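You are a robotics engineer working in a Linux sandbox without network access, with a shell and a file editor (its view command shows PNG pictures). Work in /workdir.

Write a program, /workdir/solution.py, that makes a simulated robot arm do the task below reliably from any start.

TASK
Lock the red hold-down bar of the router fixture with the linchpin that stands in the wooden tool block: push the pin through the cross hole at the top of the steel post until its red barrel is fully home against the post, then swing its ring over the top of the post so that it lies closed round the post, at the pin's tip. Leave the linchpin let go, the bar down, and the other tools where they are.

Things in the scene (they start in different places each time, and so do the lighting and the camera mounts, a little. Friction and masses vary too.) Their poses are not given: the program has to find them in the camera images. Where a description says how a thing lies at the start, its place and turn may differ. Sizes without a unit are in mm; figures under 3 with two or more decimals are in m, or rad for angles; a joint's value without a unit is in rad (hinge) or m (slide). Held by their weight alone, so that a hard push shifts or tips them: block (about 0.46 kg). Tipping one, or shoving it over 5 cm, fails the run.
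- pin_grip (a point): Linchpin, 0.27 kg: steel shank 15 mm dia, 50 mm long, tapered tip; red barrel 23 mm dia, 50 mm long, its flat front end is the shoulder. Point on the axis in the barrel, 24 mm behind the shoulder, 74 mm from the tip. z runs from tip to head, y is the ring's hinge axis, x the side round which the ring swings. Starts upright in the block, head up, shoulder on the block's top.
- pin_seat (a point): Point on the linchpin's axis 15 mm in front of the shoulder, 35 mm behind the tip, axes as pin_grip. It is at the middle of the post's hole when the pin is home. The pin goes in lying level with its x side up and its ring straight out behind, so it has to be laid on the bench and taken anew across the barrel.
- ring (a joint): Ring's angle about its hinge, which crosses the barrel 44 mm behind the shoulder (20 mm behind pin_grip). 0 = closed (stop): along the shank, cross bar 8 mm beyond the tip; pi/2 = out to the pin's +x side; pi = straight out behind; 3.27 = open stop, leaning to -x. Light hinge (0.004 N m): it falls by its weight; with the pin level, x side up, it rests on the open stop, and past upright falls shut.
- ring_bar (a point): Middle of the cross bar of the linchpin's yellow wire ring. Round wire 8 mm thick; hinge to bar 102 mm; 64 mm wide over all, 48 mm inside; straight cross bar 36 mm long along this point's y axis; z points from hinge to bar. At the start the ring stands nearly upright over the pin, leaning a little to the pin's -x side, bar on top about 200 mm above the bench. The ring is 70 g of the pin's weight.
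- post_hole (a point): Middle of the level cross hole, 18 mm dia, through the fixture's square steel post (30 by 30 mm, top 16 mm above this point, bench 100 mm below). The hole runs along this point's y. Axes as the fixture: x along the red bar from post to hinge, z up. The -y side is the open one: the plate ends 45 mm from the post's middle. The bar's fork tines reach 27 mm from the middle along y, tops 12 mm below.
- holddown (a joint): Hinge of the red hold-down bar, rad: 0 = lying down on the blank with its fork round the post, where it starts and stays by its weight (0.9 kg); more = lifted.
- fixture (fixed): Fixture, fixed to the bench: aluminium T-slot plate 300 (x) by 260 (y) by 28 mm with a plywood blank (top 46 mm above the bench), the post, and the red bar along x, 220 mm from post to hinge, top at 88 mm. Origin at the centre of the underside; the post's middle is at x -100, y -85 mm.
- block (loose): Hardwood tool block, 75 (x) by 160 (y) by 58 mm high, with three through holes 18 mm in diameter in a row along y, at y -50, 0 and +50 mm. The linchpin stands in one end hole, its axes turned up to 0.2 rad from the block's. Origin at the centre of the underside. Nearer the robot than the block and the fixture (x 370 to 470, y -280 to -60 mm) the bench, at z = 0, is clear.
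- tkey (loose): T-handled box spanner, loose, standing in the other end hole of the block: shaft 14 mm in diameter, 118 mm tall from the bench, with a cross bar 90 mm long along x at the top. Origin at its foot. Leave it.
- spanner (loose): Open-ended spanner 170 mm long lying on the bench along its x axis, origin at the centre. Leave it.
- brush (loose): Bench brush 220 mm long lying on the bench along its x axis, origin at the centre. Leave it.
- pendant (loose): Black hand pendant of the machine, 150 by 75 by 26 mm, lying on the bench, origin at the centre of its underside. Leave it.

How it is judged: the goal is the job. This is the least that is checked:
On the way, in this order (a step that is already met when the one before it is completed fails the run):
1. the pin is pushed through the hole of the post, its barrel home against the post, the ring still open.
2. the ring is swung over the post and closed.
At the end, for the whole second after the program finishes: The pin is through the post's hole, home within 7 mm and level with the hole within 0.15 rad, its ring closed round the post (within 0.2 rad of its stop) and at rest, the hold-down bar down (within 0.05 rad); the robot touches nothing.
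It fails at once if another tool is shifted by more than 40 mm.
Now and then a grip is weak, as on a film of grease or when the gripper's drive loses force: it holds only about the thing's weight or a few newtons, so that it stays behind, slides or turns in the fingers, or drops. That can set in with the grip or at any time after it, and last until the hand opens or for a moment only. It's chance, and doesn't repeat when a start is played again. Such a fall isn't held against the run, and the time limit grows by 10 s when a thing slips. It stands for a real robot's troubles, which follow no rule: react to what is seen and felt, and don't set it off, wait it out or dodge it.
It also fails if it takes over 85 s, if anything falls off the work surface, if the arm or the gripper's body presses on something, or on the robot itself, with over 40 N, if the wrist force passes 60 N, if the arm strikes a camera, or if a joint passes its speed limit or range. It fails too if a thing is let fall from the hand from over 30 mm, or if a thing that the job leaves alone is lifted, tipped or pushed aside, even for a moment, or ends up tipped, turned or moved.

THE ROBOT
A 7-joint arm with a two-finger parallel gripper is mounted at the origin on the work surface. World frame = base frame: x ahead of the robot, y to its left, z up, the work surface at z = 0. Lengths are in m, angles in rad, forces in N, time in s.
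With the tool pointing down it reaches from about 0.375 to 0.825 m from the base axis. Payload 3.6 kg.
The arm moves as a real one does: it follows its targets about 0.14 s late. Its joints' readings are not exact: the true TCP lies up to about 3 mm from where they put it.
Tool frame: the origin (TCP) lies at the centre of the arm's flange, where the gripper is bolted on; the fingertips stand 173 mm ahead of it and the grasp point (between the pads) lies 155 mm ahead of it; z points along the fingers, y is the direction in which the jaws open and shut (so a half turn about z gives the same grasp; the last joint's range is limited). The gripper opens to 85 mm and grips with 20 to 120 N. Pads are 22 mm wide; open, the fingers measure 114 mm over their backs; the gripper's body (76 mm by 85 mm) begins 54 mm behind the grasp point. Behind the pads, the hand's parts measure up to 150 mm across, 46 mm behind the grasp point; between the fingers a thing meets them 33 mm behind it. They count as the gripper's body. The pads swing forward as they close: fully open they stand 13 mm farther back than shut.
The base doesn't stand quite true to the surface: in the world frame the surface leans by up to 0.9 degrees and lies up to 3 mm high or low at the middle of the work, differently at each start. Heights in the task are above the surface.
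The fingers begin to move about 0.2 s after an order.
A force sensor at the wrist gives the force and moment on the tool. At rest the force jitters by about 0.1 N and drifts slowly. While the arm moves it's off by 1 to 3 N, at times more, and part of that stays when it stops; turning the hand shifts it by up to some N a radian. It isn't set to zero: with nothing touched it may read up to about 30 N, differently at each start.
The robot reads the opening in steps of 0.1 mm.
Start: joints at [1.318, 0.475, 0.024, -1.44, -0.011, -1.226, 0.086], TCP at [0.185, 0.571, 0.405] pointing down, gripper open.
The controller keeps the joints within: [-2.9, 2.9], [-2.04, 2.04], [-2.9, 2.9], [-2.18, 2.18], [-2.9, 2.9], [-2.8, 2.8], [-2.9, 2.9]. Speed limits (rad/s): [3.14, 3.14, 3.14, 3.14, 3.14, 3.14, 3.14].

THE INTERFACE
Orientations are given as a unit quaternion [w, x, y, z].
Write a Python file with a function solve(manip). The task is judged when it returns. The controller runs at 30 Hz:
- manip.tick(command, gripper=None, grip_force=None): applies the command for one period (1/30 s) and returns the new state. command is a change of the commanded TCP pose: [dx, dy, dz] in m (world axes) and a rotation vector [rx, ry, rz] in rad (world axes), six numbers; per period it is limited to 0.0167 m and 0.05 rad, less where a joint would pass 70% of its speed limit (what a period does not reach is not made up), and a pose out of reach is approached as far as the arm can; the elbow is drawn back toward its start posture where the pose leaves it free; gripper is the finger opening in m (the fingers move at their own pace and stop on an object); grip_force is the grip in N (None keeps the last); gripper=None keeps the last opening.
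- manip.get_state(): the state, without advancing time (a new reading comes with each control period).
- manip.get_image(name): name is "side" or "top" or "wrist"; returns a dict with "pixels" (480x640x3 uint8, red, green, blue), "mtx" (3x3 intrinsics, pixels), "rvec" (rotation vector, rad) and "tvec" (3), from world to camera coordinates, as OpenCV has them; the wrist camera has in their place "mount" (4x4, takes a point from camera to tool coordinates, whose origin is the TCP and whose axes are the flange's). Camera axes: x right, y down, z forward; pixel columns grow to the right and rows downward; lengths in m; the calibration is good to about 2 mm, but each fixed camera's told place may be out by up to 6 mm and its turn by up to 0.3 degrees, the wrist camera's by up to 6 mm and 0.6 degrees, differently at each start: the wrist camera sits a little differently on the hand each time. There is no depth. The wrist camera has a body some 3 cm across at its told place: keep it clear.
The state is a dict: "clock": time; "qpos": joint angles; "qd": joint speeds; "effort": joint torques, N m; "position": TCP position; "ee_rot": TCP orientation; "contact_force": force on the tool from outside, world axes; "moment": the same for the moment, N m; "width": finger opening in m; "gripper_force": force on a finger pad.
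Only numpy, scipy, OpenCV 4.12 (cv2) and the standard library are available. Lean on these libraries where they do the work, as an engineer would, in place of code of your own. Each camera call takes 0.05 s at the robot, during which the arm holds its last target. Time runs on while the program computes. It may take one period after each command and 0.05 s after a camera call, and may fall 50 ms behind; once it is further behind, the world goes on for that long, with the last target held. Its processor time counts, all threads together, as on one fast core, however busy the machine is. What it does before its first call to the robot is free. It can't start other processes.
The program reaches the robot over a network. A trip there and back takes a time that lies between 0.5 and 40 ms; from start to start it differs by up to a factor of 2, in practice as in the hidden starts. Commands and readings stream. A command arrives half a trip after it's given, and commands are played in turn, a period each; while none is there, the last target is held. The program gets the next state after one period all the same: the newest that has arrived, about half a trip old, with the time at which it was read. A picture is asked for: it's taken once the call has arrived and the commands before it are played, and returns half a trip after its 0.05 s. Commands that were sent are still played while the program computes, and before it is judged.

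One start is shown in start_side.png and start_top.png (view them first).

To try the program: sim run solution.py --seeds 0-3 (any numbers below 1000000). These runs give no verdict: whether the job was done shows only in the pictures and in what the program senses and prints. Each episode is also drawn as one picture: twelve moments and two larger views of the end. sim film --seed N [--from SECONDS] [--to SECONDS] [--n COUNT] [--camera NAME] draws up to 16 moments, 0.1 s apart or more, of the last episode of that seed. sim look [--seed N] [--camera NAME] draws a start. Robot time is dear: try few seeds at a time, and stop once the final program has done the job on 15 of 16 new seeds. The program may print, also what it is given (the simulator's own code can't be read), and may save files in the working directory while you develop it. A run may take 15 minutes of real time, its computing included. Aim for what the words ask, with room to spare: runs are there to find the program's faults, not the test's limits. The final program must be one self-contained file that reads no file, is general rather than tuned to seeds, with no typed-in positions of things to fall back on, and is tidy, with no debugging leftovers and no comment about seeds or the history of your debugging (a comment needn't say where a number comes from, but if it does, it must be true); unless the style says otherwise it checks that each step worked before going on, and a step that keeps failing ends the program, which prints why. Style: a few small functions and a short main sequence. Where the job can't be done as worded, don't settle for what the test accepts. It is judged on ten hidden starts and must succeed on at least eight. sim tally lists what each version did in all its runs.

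View /workdir/start_side.png

View /workdir/start_top.png

```bash
cd /workdir; ls -la; sim --help; sim run --help; sim look --help; sim film --help; python3 -c "import numpy,scipy,cv2;print(numpy.__version__,scipy.__version__,cv2.__version__)"; nproc; pip list 2>/dev/null
```

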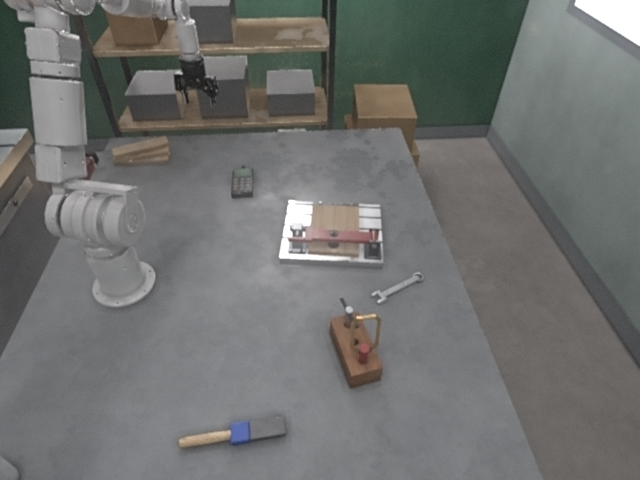

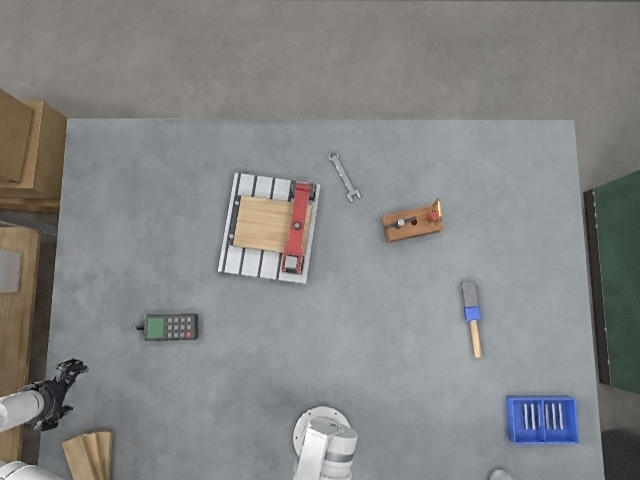

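```text
total 712
drwxr-xr-x  3 agent agent   4096 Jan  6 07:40 .
drwxr-xr-x 23 root  root    4096 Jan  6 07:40 ..
drwxr-xr-x  2 agent agent   4096 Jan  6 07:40 pics
-rw-r--r--  1 agent agent 359272 Jan  1  1970 start_side.png
-rw-r--r--  1 agent agent 354294 Jan  1  1970 start_top.png
usage: sim [-h] {run,look,film,tally} ...

positional arguments:
  {run,look,film,tally}

options:
  -h, --help            show this help message and exit
usage: sim run [-h] [--seeds SEEDS] [--film] program

positional arguments:
  program

options:
  -h, --help     show this help message and exit
  --seeds SEEDS
  --film
usage: sim look [-h] [--seed SEED] [--camera CAMERA]

options:
  -h, --help       show this help message and exit
  --seed SEED
  --camera CAMERA
usage: sim film [-h] [--seed SEED] [--from START] [--to STOP] [--n N]
                [--camera CAMERA]

options:
  -h, --help       show this help message and exit
  --seed SEED
  --from START
  --to STOP
  --n N
  --camera CAMERA
2.3.5 1.16.1 4.12.0
4
```

```bash
cd /workdir; for s in 0 1 2 3 4 5; do sim look --seed $s; done; sim look --seed 0 --camera wrist; ls pics; sim tally
```

```text
picture: /workdir/pics/look_1.png
picture: /workdir/pics/look_2.png
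picture: /workdir/pics/look_3.png
picture: /workdir/pics/look_4.png
picture: /workdir/pics/look_5.png
picture: /workdir/pics/look_6.png
picture: /workdir/pics/look_7.png
look_1.png
look_2.png
look_3.png
look_4.png
look_5.png
look_6.png
look_7.png
no runs yet
```

View /workdir/pics/look_1.png

View /workdir/pics/look_7.png

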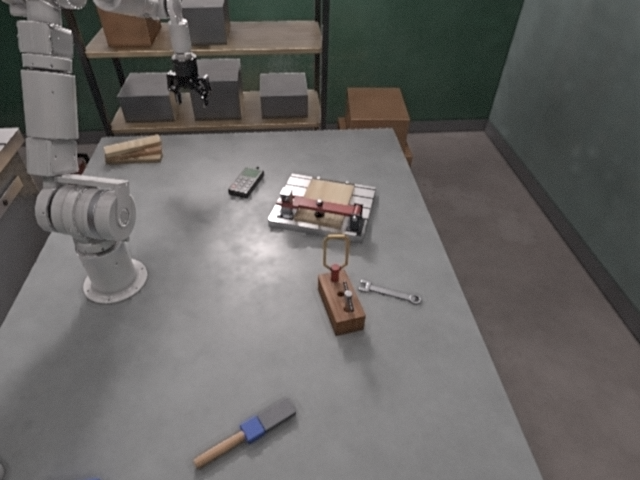

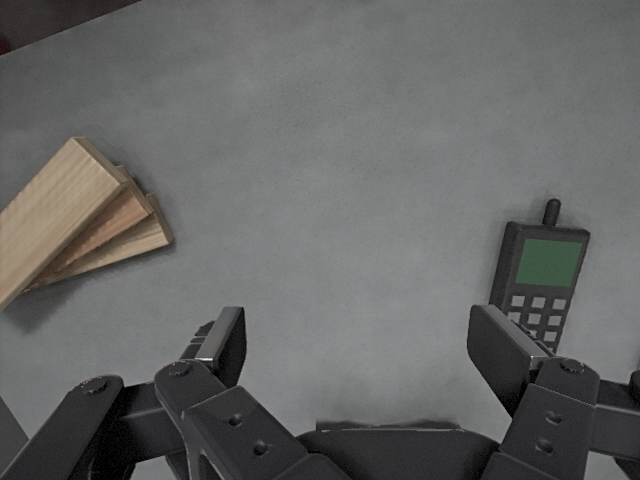

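```bash
cd /workdir; for s in 0 1 2 3 4 5 6 7 8 9 10 11; do sim look --seed $s --camera top; done >/dev/null; python3 -c "
import cv2,numpy as np
I=[cv2.resize(cv2.imread(f'pics/look_{i}.png')[110:350,170:500],None,fx=1.5,fy=1.5,interpolation=cv2.INTER_CUBIC) for i in range(8,20)]
cv2.imwrite('m.png',np.vstack([np.hstack(I[i:i+4]) for i in (0,4,8)]))"
```

View /workdir/m.png

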